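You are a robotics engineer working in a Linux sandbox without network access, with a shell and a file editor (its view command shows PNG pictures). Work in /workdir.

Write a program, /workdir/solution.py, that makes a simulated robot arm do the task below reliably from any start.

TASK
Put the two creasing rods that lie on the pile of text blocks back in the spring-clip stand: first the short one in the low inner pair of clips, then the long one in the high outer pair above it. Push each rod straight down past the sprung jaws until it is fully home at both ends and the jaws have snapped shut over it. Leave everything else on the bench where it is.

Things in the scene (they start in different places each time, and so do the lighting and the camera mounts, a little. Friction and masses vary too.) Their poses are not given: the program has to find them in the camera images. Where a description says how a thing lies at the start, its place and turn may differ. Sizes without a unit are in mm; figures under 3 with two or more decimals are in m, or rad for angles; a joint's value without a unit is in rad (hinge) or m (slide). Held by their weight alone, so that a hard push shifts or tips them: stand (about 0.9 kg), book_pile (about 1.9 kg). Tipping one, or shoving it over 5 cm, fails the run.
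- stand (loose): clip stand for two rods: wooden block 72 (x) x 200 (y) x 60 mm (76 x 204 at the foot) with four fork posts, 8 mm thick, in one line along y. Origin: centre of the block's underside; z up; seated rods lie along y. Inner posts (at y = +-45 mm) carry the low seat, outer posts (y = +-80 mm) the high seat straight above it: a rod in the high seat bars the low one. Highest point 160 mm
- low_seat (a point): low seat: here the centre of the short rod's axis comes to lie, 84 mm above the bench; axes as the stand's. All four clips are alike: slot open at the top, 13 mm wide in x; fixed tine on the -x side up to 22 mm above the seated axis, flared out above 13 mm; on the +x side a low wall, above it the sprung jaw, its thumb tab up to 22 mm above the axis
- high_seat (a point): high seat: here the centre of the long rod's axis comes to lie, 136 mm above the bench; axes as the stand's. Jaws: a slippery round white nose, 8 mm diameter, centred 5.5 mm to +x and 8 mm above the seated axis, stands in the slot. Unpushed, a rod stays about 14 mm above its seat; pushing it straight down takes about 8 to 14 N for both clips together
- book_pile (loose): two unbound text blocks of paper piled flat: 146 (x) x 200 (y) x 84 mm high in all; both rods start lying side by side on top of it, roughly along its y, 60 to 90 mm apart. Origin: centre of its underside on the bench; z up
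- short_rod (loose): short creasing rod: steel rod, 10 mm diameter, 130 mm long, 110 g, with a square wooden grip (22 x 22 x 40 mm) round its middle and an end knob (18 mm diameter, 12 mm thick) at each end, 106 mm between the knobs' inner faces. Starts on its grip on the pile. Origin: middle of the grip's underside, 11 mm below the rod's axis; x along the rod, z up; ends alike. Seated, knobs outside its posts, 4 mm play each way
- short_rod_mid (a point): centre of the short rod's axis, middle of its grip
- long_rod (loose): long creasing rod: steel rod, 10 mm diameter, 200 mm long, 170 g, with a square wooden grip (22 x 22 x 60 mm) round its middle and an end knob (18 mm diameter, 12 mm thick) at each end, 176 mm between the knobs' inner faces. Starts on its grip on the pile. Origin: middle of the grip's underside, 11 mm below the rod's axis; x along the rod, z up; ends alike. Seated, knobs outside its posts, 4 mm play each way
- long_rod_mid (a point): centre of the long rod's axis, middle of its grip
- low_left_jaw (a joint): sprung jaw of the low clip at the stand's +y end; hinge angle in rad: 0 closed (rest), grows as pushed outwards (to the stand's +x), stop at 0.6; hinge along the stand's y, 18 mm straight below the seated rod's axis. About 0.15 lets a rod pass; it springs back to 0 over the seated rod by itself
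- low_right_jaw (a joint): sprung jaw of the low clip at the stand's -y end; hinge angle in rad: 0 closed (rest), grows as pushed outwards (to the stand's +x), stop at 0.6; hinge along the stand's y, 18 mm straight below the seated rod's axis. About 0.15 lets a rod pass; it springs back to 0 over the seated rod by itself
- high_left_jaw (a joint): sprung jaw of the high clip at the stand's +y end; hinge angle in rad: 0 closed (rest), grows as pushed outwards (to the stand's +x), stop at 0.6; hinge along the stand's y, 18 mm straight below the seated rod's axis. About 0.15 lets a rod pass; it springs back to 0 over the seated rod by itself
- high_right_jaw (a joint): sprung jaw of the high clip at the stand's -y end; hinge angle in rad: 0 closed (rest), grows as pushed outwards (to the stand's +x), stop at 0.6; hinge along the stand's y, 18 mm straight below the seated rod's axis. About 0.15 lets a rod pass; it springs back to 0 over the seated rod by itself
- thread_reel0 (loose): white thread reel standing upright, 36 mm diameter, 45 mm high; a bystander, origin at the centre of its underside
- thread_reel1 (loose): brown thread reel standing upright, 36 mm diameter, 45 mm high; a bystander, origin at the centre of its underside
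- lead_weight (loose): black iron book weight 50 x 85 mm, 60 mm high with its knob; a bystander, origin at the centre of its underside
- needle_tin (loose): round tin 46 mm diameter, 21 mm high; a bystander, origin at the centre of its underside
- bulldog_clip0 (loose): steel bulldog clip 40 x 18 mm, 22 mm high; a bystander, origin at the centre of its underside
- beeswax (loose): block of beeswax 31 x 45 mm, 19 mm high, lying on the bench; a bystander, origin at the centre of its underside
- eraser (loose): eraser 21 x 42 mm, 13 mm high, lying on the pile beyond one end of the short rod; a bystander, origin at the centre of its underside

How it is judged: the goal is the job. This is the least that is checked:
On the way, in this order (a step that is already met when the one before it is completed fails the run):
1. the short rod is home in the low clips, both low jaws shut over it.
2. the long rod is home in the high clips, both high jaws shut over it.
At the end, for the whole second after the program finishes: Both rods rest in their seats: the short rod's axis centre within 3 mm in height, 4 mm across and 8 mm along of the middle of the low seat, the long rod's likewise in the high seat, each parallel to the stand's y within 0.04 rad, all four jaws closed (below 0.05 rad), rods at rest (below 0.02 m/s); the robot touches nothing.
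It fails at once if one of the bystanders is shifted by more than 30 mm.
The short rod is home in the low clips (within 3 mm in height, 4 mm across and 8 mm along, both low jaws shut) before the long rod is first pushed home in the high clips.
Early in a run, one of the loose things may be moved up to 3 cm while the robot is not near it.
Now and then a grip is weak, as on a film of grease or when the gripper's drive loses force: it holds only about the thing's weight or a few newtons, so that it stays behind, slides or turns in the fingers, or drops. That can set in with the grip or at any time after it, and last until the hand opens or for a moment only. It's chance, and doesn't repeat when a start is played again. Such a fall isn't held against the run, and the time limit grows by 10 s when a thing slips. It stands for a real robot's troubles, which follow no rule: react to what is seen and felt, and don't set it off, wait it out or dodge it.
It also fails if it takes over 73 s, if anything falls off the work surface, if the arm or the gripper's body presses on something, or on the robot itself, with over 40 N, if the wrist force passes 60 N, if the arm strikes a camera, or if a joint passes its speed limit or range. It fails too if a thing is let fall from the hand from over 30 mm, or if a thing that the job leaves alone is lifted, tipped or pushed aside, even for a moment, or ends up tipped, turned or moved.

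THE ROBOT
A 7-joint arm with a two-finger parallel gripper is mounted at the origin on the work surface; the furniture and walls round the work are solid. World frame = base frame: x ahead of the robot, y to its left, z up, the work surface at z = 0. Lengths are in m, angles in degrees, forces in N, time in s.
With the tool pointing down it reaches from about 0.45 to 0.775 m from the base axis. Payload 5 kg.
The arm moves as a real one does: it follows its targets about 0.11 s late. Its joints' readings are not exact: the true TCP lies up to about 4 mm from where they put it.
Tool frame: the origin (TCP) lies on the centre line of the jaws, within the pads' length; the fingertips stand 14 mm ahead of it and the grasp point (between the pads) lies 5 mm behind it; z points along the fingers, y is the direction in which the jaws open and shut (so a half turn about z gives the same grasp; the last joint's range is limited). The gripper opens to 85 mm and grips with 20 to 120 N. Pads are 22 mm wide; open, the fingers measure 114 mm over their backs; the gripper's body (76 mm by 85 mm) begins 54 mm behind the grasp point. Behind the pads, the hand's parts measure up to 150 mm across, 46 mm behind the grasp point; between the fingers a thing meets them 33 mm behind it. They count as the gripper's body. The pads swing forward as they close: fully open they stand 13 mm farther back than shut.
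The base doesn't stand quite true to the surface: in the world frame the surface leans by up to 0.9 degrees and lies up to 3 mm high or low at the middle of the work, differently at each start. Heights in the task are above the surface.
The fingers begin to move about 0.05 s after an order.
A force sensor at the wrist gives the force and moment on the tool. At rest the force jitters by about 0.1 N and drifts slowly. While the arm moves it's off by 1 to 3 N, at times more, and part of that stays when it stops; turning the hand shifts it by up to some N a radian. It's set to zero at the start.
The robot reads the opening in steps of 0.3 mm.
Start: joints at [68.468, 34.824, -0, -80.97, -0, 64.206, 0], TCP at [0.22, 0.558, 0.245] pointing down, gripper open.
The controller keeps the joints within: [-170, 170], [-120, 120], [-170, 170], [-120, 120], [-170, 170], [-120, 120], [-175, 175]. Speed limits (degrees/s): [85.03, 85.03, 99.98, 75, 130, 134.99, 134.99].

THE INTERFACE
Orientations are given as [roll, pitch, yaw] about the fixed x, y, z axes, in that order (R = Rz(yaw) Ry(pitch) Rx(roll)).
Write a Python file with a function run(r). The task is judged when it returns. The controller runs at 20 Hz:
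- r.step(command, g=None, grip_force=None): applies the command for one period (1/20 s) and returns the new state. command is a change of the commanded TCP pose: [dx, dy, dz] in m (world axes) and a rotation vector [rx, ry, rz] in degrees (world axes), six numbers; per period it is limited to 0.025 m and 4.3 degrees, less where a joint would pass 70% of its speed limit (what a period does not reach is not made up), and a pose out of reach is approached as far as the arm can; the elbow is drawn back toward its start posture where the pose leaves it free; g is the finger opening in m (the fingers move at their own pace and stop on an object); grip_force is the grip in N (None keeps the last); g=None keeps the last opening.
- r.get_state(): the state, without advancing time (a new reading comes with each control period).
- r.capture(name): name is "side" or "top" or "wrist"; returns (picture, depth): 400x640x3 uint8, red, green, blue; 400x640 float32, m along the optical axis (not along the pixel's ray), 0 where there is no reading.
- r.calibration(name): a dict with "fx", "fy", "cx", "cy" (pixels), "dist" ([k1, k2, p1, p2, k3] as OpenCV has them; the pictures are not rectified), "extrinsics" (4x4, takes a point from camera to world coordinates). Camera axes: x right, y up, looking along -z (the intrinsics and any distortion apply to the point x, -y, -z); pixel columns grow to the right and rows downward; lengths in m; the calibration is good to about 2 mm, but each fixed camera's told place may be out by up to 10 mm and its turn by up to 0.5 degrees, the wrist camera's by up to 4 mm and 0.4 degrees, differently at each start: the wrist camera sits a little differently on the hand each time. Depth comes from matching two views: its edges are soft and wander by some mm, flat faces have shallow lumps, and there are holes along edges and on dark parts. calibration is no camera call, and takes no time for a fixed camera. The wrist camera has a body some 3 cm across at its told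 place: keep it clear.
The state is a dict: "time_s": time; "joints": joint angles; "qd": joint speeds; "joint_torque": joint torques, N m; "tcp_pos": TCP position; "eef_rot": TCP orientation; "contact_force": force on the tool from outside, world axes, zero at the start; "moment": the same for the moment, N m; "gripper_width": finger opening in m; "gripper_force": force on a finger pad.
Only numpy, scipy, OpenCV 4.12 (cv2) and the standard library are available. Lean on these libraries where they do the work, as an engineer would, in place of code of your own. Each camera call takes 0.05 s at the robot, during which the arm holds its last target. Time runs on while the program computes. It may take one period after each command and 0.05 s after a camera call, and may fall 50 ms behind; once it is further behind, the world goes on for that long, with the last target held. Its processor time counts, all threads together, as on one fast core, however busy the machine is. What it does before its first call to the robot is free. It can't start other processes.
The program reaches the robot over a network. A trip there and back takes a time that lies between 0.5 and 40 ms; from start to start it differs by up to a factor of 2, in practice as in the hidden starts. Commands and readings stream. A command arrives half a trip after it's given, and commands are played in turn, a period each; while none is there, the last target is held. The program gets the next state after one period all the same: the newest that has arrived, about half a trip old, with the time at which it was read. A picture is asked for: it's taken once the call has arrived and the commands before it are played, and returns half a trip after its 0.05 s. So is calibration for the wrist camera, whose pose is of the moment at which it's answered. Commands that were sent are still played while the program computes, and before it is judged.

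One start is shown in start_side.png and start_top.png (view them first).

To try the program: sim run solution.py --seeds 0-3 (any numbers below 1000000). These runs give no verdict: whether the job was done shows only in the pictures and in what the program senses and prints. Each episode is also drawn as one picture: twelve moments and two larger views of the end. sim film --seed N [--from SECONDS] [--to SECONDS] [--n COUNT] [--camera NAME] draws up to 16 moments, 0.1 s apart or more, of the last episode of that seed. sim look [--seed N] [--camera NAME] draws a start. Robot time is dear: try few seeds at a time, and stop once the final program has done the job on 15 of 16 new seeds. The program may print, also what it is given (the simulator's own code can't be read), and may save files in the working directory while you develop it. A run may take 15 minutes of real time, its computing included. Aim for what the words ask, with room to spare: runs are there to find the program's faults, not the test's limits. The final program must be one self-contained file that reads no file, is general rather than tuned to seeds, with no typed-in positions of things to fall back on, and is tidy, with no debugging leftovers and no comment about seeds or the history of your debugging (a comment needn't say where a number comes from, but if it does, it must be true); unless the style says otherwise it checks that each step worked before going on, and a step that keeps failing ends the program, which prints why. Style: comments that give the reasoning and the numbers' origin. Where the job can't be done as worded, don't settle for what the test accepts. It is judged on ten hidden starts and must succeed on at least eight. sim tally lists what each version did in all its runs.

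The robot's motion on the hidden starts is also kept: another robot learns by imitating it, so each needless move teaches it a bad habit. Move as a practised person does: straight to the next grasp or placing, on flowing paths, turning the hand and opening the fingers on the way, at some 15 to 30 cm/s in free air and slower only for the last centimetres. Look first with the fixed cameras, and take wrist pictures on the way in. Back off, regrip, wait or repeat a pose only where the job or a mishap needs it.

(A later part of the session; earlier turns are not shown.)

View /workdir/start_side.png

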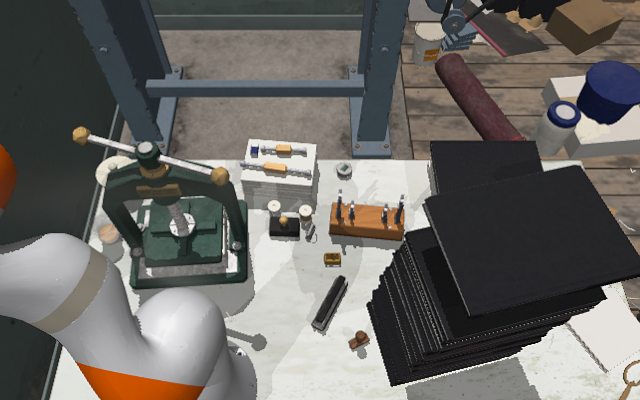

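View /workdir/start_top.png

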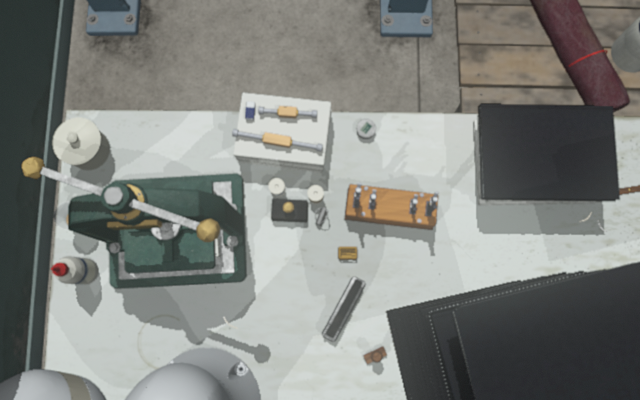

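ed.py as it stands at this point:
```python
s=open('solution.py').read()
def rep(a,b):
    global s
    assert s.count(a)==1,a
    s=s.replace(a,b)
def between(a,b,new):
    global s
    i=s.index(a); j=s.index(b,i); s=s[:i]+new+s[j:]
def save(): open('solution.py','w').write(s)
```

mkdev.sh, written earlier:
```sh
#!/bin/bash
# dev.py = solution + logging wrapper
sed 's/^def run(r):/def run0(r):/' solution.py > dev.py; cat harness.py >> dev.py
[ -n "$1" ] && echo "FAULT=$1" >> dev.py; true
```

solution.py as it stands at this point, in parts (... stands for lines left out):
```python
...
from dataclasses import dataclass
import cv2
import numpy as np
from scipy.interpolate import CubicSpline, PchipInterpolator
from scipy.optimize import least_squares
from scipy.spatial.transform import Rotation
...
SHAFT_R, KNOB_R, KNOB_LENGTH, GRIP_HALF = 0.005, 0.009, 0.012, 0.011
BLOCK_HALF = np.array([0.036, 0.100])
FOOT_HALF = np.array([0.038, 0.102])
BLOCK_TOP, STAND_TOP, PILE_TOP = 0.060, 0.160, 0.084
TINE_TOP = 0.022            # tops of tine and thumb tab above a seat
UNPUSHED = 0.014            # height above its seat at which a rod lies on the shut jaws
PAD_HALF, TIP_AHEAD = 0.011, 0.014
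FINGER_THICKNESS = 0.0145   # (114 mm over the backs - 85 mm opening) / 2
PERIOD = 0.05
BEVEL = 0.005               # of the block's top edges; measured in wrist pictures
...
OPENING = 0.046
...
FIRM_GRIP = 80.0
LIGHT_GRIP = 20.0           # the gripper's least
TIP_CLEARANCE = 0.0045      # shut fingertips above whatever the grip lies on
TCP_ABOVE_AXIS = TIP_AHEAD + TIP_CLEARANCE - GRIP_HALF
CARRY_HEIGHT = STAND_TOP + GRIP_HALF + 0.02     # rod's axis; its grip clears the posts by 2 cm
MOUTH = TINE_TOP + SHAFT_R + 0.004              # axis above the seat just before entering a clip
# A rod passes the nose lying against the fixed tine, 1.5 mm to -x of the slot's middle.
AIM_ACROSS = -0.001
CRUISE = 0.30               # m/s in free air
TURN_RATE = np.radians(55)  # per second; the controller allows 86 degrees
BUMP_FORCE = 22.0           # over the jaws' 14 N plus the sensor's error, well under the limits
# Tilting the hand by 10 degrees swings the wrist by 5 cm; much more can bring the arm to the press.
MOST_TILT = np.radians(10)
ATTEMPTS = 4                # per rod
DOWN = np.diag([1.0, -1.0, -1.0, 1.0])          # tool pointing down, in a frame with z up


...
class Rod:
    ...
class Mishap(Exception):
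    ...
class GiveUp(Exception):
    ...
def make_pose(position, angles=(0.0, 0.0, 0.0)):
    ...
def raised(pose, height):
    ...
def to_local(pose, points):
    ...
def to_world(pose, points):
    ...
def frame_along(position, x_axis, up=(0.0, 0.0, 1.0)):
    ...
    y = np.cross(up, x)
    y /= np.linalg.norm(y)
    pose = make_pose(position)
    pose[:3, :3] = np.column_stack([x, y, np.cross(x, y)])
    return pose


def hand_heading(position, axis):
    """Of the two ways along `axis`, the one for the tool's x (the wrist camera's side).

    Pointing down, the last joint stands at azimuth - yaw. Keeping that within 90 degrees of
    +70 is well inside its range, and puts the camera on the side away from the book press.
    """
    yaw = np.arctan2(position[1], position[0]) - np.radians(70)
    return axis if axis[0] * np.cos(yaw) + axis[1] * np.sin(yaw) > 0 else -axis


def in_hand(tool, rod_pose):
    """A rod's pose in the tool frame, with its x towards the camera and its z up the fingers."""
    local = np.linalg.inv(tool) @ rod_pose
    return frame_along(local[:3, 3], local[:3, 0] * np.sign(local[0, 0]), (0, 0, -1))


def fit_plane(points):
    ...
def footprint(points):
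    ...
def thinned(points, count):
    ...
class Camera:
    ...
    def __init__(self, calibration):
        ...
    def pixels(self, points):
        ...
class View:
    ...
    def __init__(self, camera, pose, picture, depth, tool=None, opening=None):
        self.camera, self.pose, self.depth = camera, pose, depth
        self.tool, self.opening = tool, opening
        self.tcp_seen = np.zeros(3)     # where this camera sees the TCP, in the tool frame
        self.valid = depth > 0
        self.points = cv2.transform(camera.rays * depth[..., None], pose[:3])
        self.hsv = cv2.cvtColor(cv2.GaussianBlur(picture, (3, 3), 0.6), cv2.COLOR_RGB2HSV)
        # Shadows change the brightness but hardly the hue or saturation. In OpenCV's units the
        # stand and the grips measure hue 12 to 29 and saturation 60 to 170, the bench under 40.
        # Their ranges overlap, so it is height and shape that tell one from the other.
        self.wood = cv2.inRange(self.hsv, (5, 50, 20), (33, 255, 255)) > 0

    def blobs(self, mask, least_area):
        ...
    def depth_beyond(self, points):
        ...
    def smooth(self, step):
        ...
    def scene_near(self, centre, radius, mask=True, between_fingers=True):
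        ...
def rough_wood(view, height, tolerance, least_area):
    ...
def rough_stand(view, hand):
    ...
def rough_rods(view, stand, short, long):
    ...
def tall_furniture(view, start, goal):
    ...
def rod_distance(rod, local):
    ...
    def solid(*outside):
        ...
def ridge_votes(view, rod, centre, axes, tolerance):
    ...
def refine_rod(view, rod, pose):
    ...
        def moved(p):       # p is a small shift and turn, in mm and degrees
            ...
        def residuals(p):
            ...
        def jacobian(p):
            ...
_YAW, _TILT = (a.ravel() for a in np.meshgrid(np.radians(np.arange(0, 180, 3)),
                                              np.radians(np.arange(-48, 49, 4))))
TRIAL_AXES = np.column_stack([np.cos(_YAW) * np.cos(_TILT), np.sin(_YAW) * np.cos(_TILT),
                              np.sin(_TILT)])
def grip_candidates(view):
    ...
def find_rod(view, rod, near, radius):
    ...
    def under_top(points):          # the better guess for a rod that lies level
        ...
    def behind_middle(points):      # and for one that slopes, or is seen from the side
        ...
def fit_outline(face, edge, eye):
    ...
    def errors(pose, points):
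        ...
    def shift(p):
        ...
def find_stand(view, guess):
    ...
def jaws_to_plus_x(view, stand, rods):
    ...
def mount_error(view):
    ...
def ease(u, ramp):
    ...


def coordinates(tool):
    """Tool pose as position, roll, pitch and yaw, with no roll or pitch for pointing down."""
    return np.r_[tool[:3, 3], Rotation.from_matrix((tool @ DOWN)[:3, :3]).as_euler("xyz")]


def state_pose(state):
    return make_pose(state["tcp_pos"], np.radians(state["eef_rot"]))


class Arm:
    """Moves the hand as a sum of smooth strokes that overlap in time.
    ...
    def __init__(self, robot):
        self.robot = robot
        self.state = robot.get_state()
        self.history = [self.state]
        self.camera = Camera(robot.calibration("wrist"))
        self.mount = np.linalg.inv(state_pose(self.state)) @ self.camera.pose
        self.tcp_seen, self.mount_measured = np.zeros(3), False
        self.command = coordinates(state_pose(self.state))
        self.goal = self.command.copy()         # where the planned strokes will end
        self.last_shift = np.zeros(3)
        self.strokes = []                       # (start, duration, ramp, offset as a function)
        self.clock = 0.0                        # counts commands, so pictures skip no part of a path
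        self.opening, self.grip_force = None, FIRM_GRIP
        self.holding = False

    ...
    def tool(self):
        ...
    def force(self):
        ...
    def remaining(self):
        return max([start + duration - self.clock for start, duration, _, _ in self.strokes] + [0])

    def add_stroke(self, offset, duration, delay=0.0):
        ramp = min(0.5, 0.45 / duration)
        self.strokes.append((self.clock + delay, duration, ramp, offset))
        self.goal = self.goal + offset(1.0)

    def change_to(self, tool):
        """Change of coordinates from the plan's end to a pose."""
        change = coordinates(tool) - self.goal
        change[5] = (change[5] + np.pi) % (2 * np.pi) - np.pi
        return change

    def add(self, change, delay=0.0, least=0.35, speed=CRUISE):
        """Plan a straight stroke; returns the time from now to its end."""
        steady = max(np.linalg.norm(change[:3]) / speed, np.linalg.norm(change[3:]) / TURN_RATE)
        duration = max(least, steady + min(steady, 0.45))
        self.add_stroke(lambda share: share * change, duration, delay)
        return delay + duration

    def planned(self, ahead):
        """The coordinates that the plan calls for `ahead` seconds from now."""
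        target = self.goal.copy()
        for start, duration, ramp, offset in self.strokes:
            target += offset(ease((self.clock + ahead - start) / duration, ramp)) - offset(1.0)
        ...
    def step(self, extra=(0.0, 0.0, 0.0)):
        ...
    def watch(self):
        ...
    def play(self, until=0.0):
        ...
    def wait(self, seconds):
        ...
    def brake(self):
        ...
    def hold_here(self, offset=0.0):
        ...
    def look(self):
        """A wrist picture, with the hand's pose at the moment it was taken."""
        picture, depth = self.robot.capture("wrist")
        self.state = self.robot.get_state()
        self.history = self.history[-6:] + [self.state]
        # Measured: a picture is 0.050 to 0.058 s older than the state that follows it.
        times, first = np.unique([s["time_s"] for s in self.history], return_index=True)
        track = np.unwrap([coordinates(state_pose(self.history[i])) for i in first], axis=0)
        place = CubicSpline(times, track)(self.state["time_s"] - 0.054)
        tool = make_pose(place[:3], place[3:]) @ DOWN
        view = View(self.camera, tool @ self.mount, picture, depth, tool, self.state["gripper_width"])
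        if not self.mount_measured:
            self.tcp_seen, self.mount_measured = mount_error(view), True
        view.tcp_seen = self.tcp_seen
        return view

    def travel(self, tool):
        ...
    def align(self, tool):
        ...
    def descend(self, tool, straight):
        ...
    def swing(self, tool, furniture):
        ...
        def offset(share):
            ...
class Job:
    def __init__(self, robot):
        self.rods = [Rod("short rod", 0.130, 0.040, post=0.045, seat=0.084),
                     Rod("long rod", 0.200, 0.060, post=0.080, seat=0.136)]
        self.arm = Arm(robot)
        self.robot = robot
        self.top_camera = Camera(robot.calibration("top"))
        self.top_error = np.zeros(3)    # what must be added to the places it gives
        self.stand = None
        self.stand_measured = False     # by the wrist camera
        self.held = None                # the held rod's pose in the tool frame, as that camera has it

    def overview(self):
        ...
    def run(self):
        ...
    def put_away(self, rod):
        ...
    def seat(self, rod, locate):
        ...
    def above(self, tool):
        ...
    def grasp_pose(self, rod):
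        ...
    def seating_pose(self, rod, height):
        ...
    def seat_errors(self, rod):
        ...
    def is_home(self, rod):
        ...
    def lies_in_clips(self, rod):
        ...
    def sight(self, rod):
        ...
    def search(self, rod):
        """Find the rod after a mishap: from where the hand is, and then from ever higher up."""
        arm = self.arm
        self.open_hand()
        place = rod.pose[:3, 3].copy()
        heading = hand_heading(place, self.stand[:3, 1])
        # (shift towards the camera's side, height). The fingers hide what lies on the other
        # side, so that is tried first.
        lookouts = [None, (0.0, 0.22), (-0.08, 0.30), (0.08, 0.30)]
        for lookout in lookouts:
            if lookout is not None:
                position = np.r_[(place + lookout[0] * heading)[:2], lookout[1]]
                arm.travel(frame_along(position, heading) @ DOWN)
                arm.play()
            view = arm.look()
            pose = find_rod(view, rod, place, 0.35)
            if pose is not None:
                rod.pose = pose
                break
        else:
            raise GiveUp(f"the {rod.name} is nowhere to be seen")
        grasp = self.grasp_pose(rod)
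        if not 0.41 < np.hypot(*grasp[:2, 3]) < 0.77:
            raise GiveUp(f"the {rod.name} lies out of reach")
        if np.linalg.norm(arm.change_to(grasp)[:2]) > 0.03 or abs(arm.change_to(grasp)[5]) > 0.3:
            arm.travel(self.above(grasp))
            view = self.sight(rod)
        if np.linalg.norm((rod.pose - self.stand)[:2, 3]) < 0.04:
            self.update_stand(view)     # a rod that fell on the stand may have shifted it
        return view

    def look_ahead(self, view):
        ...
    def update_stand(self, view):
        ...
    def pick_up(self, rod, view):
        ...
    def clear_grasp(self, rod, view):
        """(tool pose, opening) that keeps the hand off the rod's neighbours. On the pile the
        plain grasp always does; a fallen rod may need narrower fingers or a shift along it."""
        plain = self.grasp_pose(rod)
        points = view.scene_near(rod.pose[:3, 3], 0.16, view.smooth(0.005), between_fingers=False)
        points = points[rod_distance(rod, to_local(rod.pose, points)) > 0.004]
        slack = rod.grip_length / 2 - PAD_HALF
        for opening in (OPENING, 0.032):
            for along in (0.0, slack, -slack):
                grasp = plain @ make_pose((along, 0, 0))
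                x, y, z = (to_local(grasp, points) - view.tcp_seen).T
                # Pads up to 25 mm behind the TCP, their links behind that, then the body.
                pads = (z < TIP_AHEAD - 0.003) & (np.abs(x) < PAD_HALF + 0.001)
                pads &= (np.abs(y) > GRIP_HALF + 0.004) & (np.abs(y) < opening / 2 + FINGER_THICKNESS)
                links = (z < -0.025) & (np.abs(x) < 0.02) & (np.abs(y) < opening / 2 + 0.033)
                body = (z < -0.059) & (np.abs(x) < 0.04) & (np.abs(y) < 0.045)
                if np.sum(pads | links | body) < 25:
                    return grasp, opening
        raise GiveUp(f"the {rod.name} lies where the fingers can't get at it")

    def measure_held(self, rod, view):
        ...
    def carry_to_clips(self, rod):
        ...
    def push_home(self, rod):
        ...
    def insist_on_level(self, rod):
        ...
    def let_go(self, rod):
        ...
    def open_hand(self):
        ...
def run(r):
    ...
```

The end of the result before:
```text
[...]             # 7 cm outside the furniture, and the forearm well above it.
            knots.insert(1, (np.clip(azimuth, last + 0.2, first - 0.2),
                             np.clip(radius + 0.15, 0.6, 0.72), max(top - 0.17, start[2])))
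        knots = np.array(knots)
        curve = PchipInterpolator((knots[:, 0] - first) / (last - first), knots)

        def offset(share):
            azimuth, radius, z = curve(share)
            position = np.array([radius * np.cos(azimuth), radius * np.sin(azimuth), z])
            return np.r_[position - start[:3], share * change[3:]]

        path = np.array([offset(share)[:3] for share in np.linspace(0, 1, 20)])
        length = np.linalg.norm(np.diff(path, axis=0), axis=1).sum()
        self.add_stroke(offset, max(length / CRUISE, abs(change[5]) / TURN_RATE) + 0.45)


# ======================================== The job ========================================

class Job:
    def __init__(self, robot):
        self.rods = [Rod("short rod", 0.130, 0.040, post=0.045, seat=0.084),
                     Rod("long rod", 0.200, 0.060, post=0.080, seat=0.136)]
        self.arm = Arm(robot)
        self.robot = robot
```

```bash
cd /workdir; python3 - <<'E'
from ed import *
between("def hand_heading(","def in_hand(",'''def easy_yaw(position):
    """Pointing down, the last joint stands at azimuth - yaw. Within 90 degrees of +70 it is well
    inside its range, and the wrist camera is on the side away from the book press."""
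    return np.arctan2(position[1], position[0]) - np.radians(70)


def hand_heading(position, axis):
    """Of the two ways along `axis`, the one for the tool's x, which is the wrist camera's side."""
    yaw = easy_yaw(position)
    return axis if axis[0] * np.cos(yaw) + axis[1] * np.sin(yaw) > 0 else -axis


''')
between("    def change_to(self, tool):","        duration = max(least, steady",'''    def change_to(self, tool):
        """Change of coordinates from the plan's end to a pose, turning the way the wrist can."""
        target = coordinates(tool)
        middle = easy_yaw(target)
        target[5] = middle + (target[5] - middle + np.pi) % (2 * np.pi) - np.pi
        return target - self.goal

    def add(self, change, delay=0.0, least=0.35, speed=CRUISE):
        """Plan a straight stroke; returns the time from now to its end."""
        bends = elbow_angle(np.linspace(self.goal[:3], self.goal[:3] + change[:3], 11))
        steady = max(np.linalg.norm(change[:3]) / speed, np.linalg.norm(change[3:]) / TURN_RATE,
                     10 * np.abs(np.diff(bends)).max() / ELBOW_RATE)
''')
rep("def state_pose(state):",'''def elbow_angle(tcp):
    """The elbow's bend for TCP positions with the tool down. Upper arm 0.42 m, forearm 0.40 m,
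    shoulder 0.36 m up and wrist 0.285 m above the TCP reproduce the task's start pose."""
    reach_squared = np.sum((tcp + (0.0, 0.0, 0.285 - 0.36)) ** 2, axis=-1)
    return np.arccos(np.clip((reach_squared - 0.42 ** 2 - 0.40 ** 2) / (2 * 0.42 * 0.40), -1, 1))


def state_pose(state):''')
rep("BUMP_FORCE = 22.0","# The controller drops, for good, whatever would take the elbow past 70% of 75 degrees a second.\nELBOW_RATE = np.radians(42)\nBUMP_FORCE = 22.0")
rep("0.41 < np.hypot","0.43 < np.hypot")
rep("the bench under 40","the bench under 20")
rep("# counts commands, so pictures skip no part of a path","# counts commands, so a picture skips no path")
rep('''        view = View(self.camera, tool @ self.mount, picture, depth, tool, self.state["gripper_width"])''','''        view = View(self.camera, tool @ self.mount, picture, depth, tool,
                    self.state["gripper_width"])''')
rep("# the held rod's pose in the tool frame, as that camera has it","# the held rod in the tool frame, as that camera has it")
rep('''                pads &= (np.abs(y) > GRIP_HALF + 0.004) & (np.abs(y) < opening / 2 + FINGER_THICKNESS)
                links = (z < -0.025) & (np.abs(x) < 0.02) & (np.abs(y) < opening / 2 + 0.033)
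                body = (z < -0.059) & (np.abs(x) < 0.04) & (np.abs(y) < 0.045)
''','''                pads &= (y > GRIP_HALF + 0.004) & (y < opening / 2 + FINGER_THICKNESS)
                links = (z < -0.025) & (x < 0.02) & (y < opening / 2 + 0.033)
                body = (z < -0.059) & (x < 0.04) & (y < 0.045)
''')
rep("(np.abs(x) < PAD_HALF + 0.001)","(x < PAD_HALF + 0.001)")
rep("- view.tcp_seen).T\n","- view.tcp_seen).T\n                x, y = np.abs(x), np.abs(y)\n")
rep('''        """Find the rod after a mishap: from where the hand is, and then from ever higher up."""''','''        """Find the rod after a mishap: from where the hand is, and then from higher up."""''')
save()
from solution import *
print(np.degrees(elbow_angle(np.array([.22,.558,.245]))))
E
sim run solution.py --seeds 100-107 | grep -v -e printed
```

```text
81.05144226634246
seed 100: ran (16.9 s, 0.07 s of it while the program computed)
  peaks (forces smoothed over 0.04 s; joint_speed as a share of its limit): {'wrist_N': 12.78, 'joint_speed': 0.37}
    the short rod is home at 8.8 s
    the long rod is home at 15.1 s
seed 101: ran (17.02 s, 0.12 s of it while the program computed)
  peaks (forces smoothed over 0.04 s; joint_speed as a share of its limit): {'wrist_N': 11.81, 'joint_speed': 0.33}
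    the short rod is home at 8.7 s
    the long rod is home at 15.2 s
seed 102: ran (20.51 s, 0.28 s of it while the program computed)
  peaks (forces smoothed over 0.04 s; joint_speed as a share of its limit): {'wrist_N': 11.18, 'joint_speed': 0.34}
    the short rod is home at 9.9 s
    long rod, attempt 1, 13.4 s: it slipped out of the fingers
    the long rod is home at 18.6 s
seed 103: ran (17.58 s, 0.25 s of it while the program computed)
  peaks (forces smoothed over 0.04 s; joint_speed as a share of its limit): {'wrist_N': 13.54, 'joint_speed': 0.36}
    the short rod is home at 9.0 s
    the long rod is home at 15.7 s
seed 104: ran (17.84 s, 0.07 s of it while the program computed)
  peaks (forces smoothed over 0.04 s; joint_speed as a share of its limit): {'wrist_N': 10.88, 'joint_speed': 0.3}
    the short rod is home at 9.7 s
    the long rod is home at 16.0 s
seed 105: ran (19.57 s, 0.23 s of it while the program computed)
  peaks (forces smoothed over 0.04 s; joint_speed as a share of its limit): {'wrist_N': 11.92, 'joint_speed': 0.45}
    the short rod is home at 10.2 s
    the long rod is home at 17.7 s
seed 106: ran (18.4 s, 0.07 s of it while the program computed)
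  peaks (forces smoothed over 0.04 s; joint_speed as a share of its limit): {'wrist_N': 10.41, 'joint_speed': 0.31}
    the short rod is home at 9.6 s
    the long rod is home at 16.5 s
seed 107: ran (17.63 s, 0.06 s of it while the program computed)
  peaks (forces smoothed over 0.04 s; joint_speed as a share of its limit): {'wrist_N': 10.79, 'joint_speed': 0.4}
    the short rod is home at 9.0 s
    the long rod is home at 15.8 s
seed 100 drawn, picture: /workdir/pics/film_44_100.png
seed 101 drawn, picture: /workdir/pics/film_44_101.png
seed 102 drawn, picture: /workdir/pics/film_44_102.png
seed 103 drawn, picture: /workdir/pics/film_44_103.png
seed 104 drawn, picture: /workdir/pics/film_44_104.png
seed 105 drawn, picture: /workdir/pics/film_44_105.png
seed 106 drawn, picture: /workdir/pics/film_44_106.png
seed 107 drawn, picture: /workdir/pics/film_44_107.png
8 run
```

```bash
cd /workdir; sim run solution.py --seeds 108-115 | grep -v -e printed -e drawn; python3 - <<'E'
import cv2,glob,numpy as np
ims=[]
for s in range(100,116):
    im=cv2.imread(sorted(glob.glob(f'pics/film_*_{s}.png'))[-1]); c=im[675:,130:470].copy(); c=(255*(c/255)**.7).astype(np.uint8); cv2.putText(c,str(s),(5,45),0,.8,(0,0,255),2); ims.append(c)
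ims+= [ims[0]*0]*2
cv2.imwrite('pics/ends.png',np.vstack([np.hstack(ims[i:i+6]) for i in (0,6,12)]))
rows=[]
for s in range(100,116):
    im=cv2.imread(sorted(glob.glob(f'pics/film_*_{s}.png'))[-1]); rows.append(np.hstack([cv2.resize(x[65:185,95:215],None,fx=2,fy=2) for x in (im[:225,:300],im[450:675,900:])]))
cv2.imwrite('pics/ba.png',np.vstack([np.hstack(rows[i:i+4]) for i in range(0,16,4)]))
E
```

View /workdir/pics/ends.png

View /workdir/pics/ba.png

```text
seed 108: ran (17.76 s, 0.17 s of it while the program computed)
  peaks (forces smoothed over 0.04 s; joint_speed as a share of its limit): {'wrist_N': 11.56, 'joint_speed': 0.39}
    the short rod is home at 9.0 s
    the long rod is home at 15.9 s
seed 109: ran (18.23 s, 0.31 s of it while the program computed)
  peaks (forces smoothed over 0.04 s; joint_speed as a share of its limit): {'wrist_N': 14.4, 'joint_speed': 0.47}
    the short rod is home at 9.0 s
    the long rod is home at 16.4 s
seed 110: ran (16.89 s, 0.1 s of it while the program computed)
  peaks (forces smoothed over 0.04 s; joint_speed as a share of its limit): {'wrist_N': 11.54, 'joint_speed': 0.42}
    the short rod is home at 8.6 s
    the long rod is home at 15.0 s
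seed 111: ran (17.42 s, 0.38 s of it while the program computed)
  peaks (forces smoothed over 0.04 s; joint_speed as a share of its limit): {'wrist_N': 14.29, 'joint_speed': 0.41}
    the short rod is home at 9.1 s
    the long rod is home at 15.6 s
seed 112: ran (22.24 s, 0.35 s of it while the program computed)
  peaks (forces smoothed over 0.04 s; joint_speed as a share of its limit): {'wrist_N': 10.21, 'joint_speed': 0.34}
    short rod, attempt 1, 6.2 s: it slipped out of the fingers
    the short rod is home at 11.9 s
    long rod, attempt 1, 15.2 s: it slipped out of the fingers
    the long rod is home at 20.3 s
seed 113: ran (16.98 s, 0.06 s of it while the program computed)
  peaks (forces smoothed over 0.04 s; joint_speed as a share of its limit): {'wrist_N': 12.02, 'joint_speed': 0.47}
    the short rod is home at 8.8 s
    the long rod is home at 15.1 s
seed 114: ran (17.65 s, 0.07 s of it while the program computed)
  peaks (forces smoothed over 0.04 s; joint_speed as a share of its limit): {'wrist_N': 12.7, 'joint_speed': 0.34}
    the short rod is home at 9.3 s
    the long rod is home at 15.8 s
seed 115: ran (20.25 s, 0.17 s of it while the program computed)
  peaks (forces smoothed over 0.04 s; joint_speed as a share of its limit): {'wrist_N': 14.68, 'joint_speed': 0.35}
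    short rod, attempt 1, 9.4 s: its ends lie 13 and 13 mm above their seats
    the short rod is home at 11.7 s
    the long rod is home at 18.4 s
8 run
```

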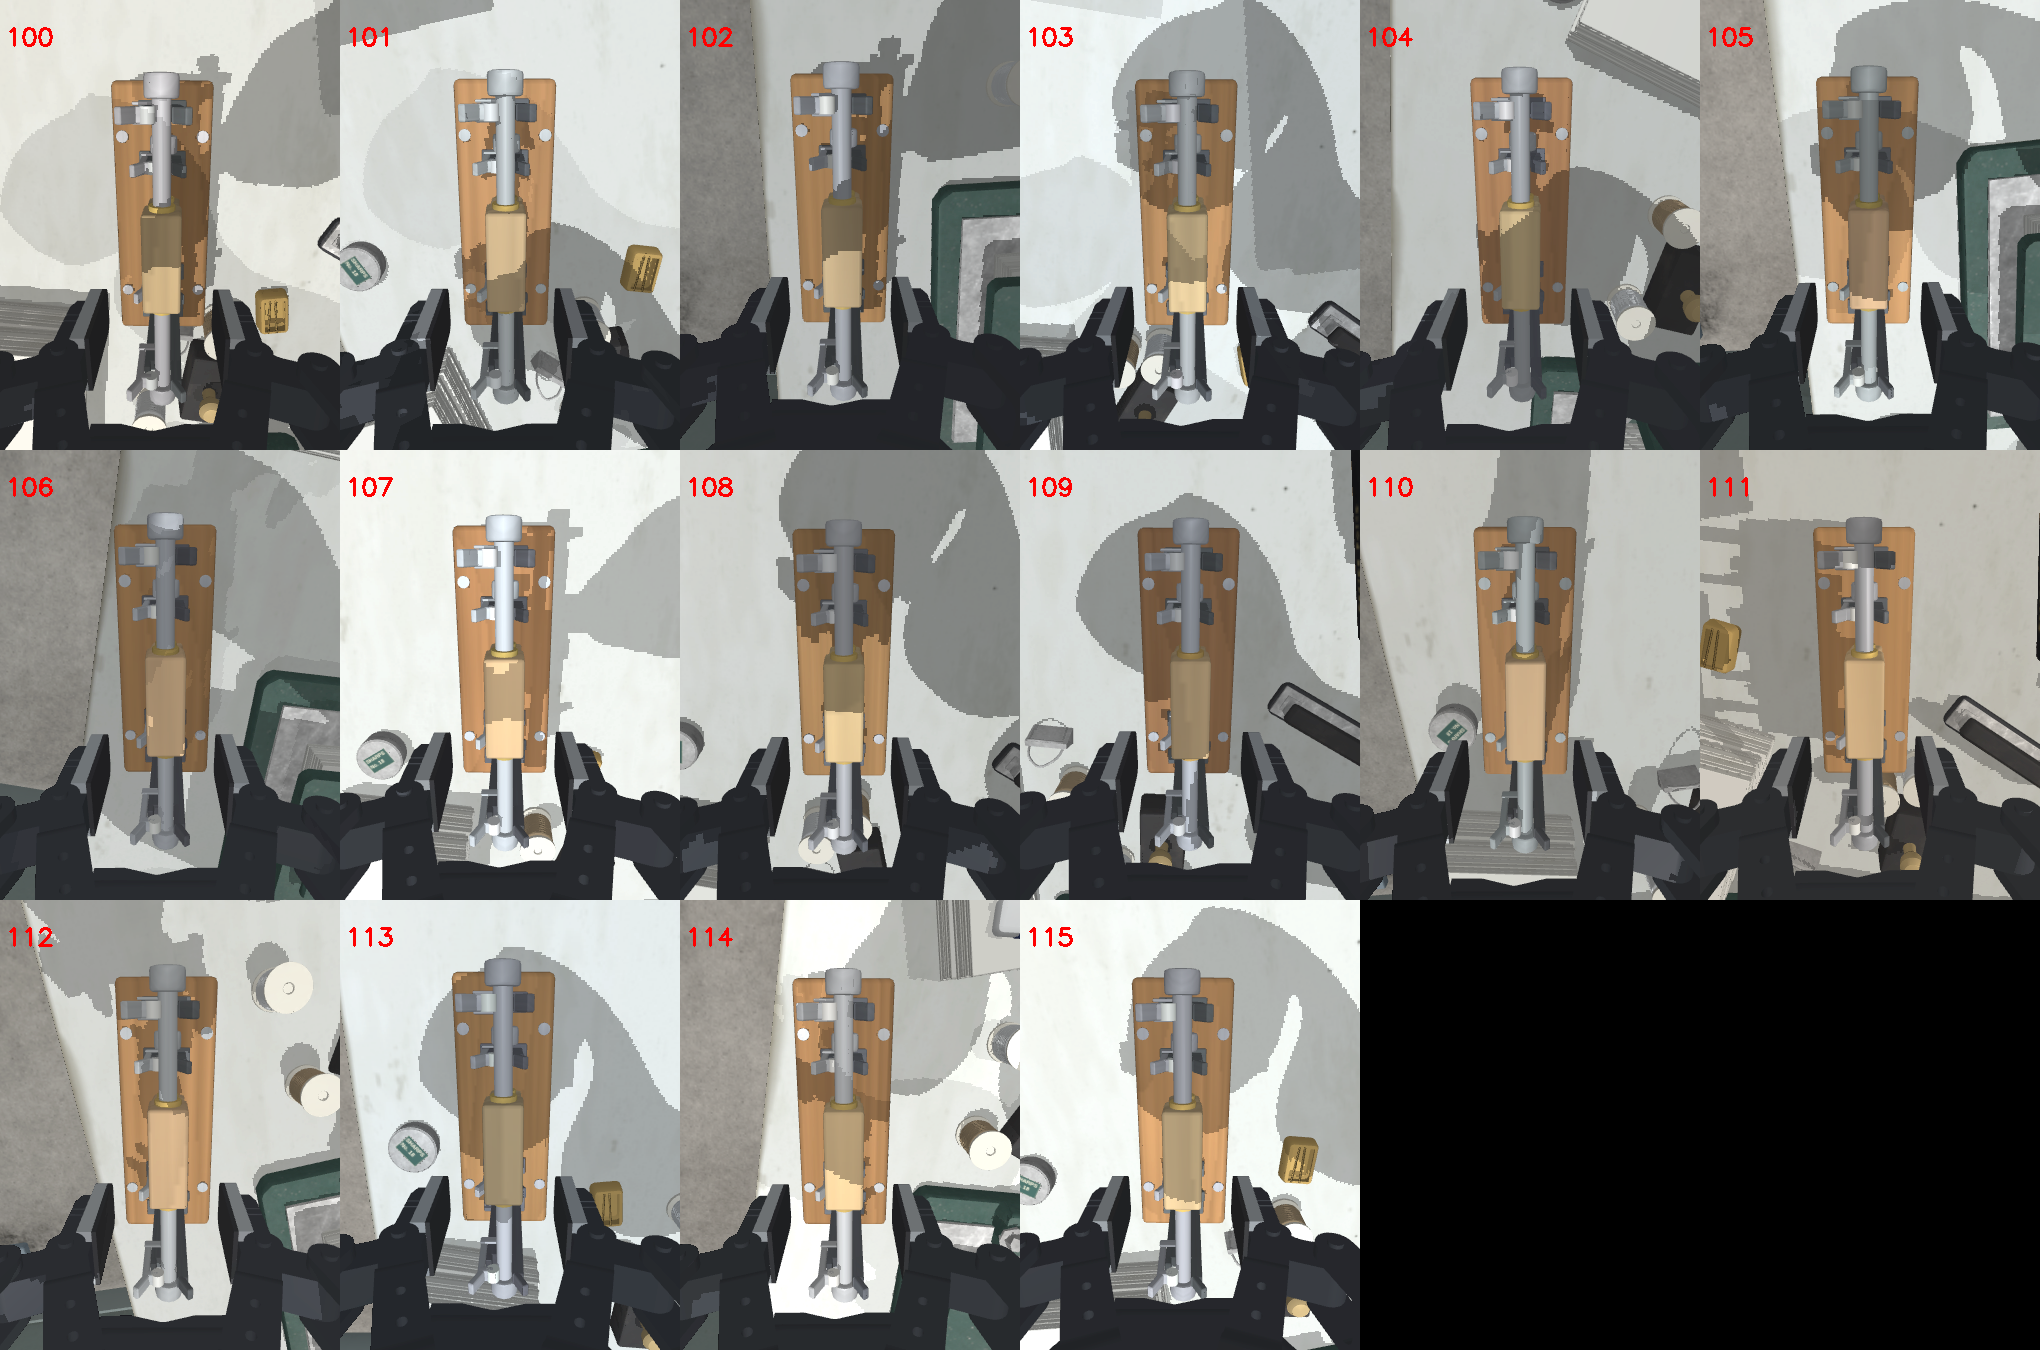

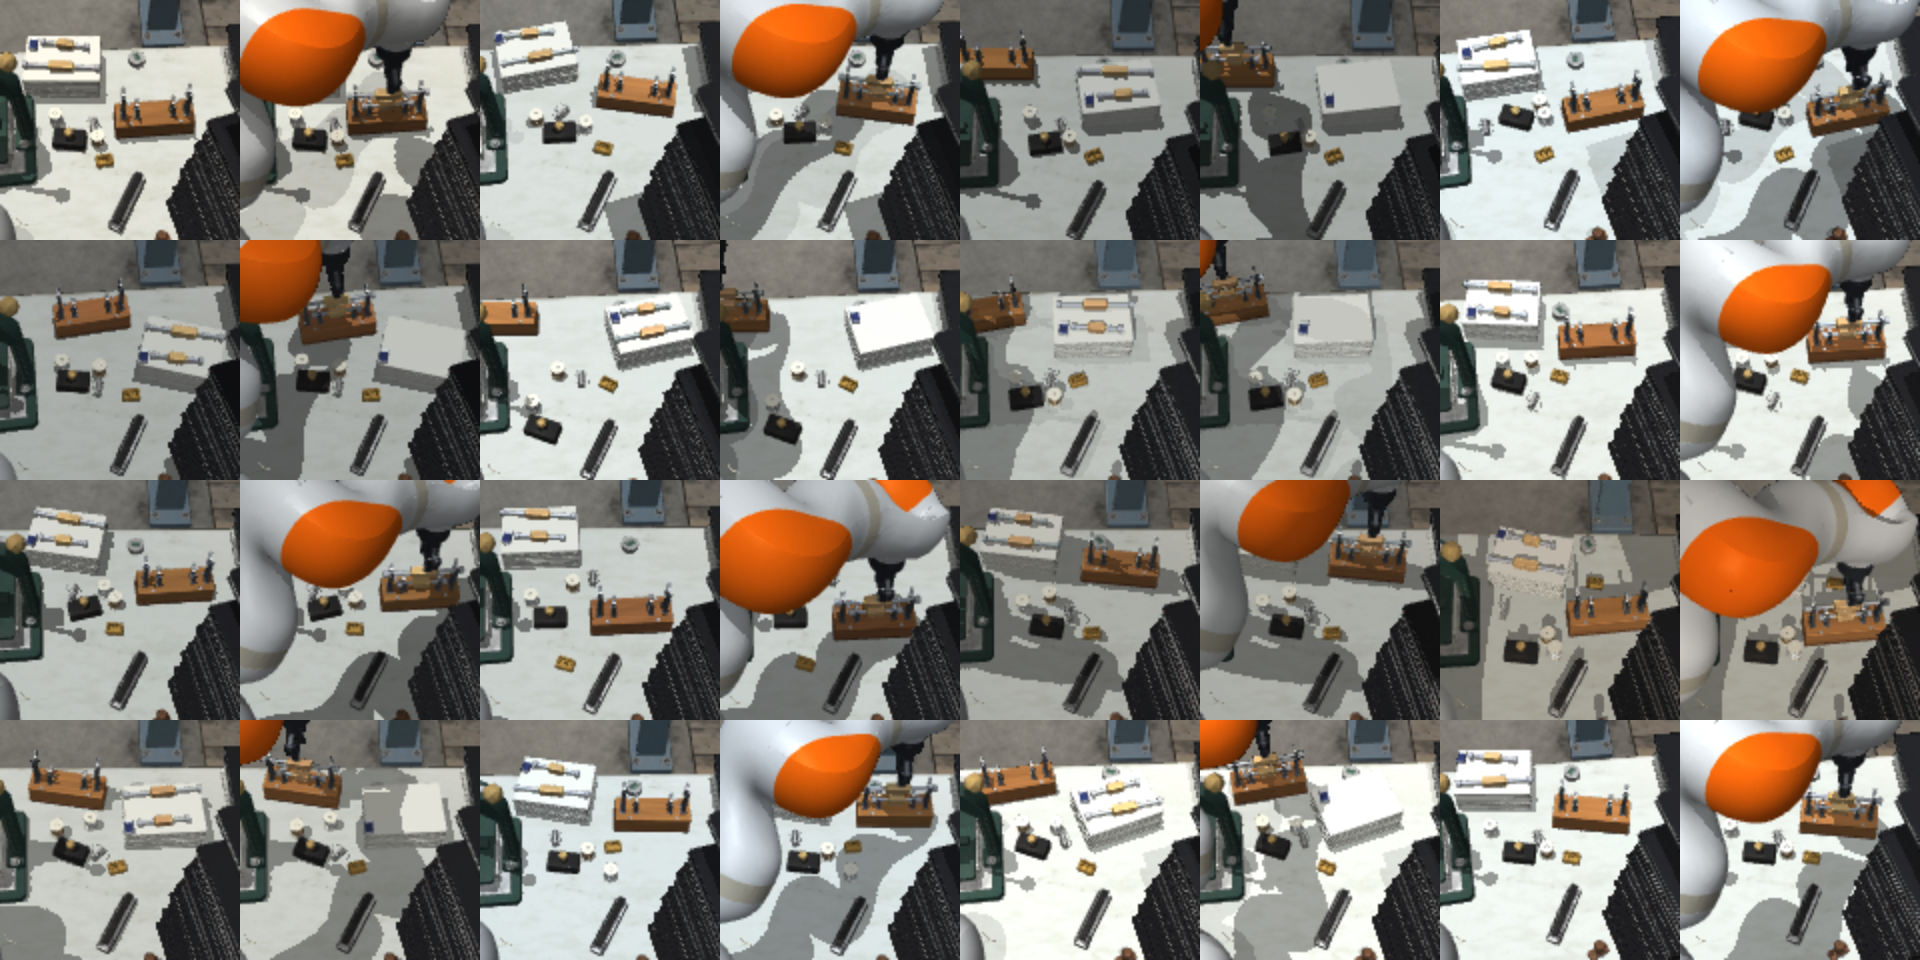

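```bash
cd /workdir; sim tally solution.py; mkdir -p scratch; mv a.py b.py c.py d.py e.py f.py g.py ed.py dev.py harness.py mkdev.sh probe*.py show.py tools.py data scratch/; grep -n -i -E "seed|open\(|pickle|debug" solution.py; python3 -m py_compile solution.py && ls
```

```text
version 1, probe.py: 4 runs, on seeds 0-3; peak wrist force 0 N, highest fall 0 mm, largest shift of a thing to be left alone 0 mm
version 2, probe2.py: 2 runs, on seeds 2-3; peak wrist force 3 N, highest fall 0 mm, largest shift of a thing to be left alone 0 mm
version 3, dev.py: 1 runs, on seeds 2; peak wrist force 18 N, highest fall 0 mm, largest shift of a thing to be left alone 0 mm
version 4, dev.py: 4 runs, on seeds 3-6; peak wrist force 16 N, highest fall 0 mm, largest shift of a thing to be left alone 0 mm
version 5, dev.py: 4 runs, on seeds 3-6; peak wrist force 23 N, highest fall 0 mm, largest shift of a thing to be left alone 0 mm
version 6, dev.py: 4 runs, on seeds 3-6; peak wrist force 62 N, highest fall 86 mm, largest shift of a thing to be left alone 40 mm
version 7, dev.py: 4 runs, on seeds 3-6; peak wrist force 15 N, highest fall 76 mm, largest shift of a thing to be left alone 12 mm
version 8, dev.py: 1 runs, on seeds 3; peak wrist force 14 N, highest fall 0 mm, largest shift of a thing to be left alone 0 mm
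version 9, dev.py: 8 runs, on seeds 20-27; peak wrist force 12 N, highest fall 22 mm, largest shift of a thing to be left alone 0 mm
version 10, dev.py: 4 runs, on seeds 20-21,24-25; peak wrist force 12 N, highest fall 3 mm, largest shift of a thing to be left alone 0 mm
version 11, solution.py as it stands: 16 runs, on seeds 100-115; peak wrist force 15 N, highest fall 1 mm, largest shift of a thing to be left alone 0 mm
__pycache__
pics
scratch
solution.py
start_side.png
start_top.png
```

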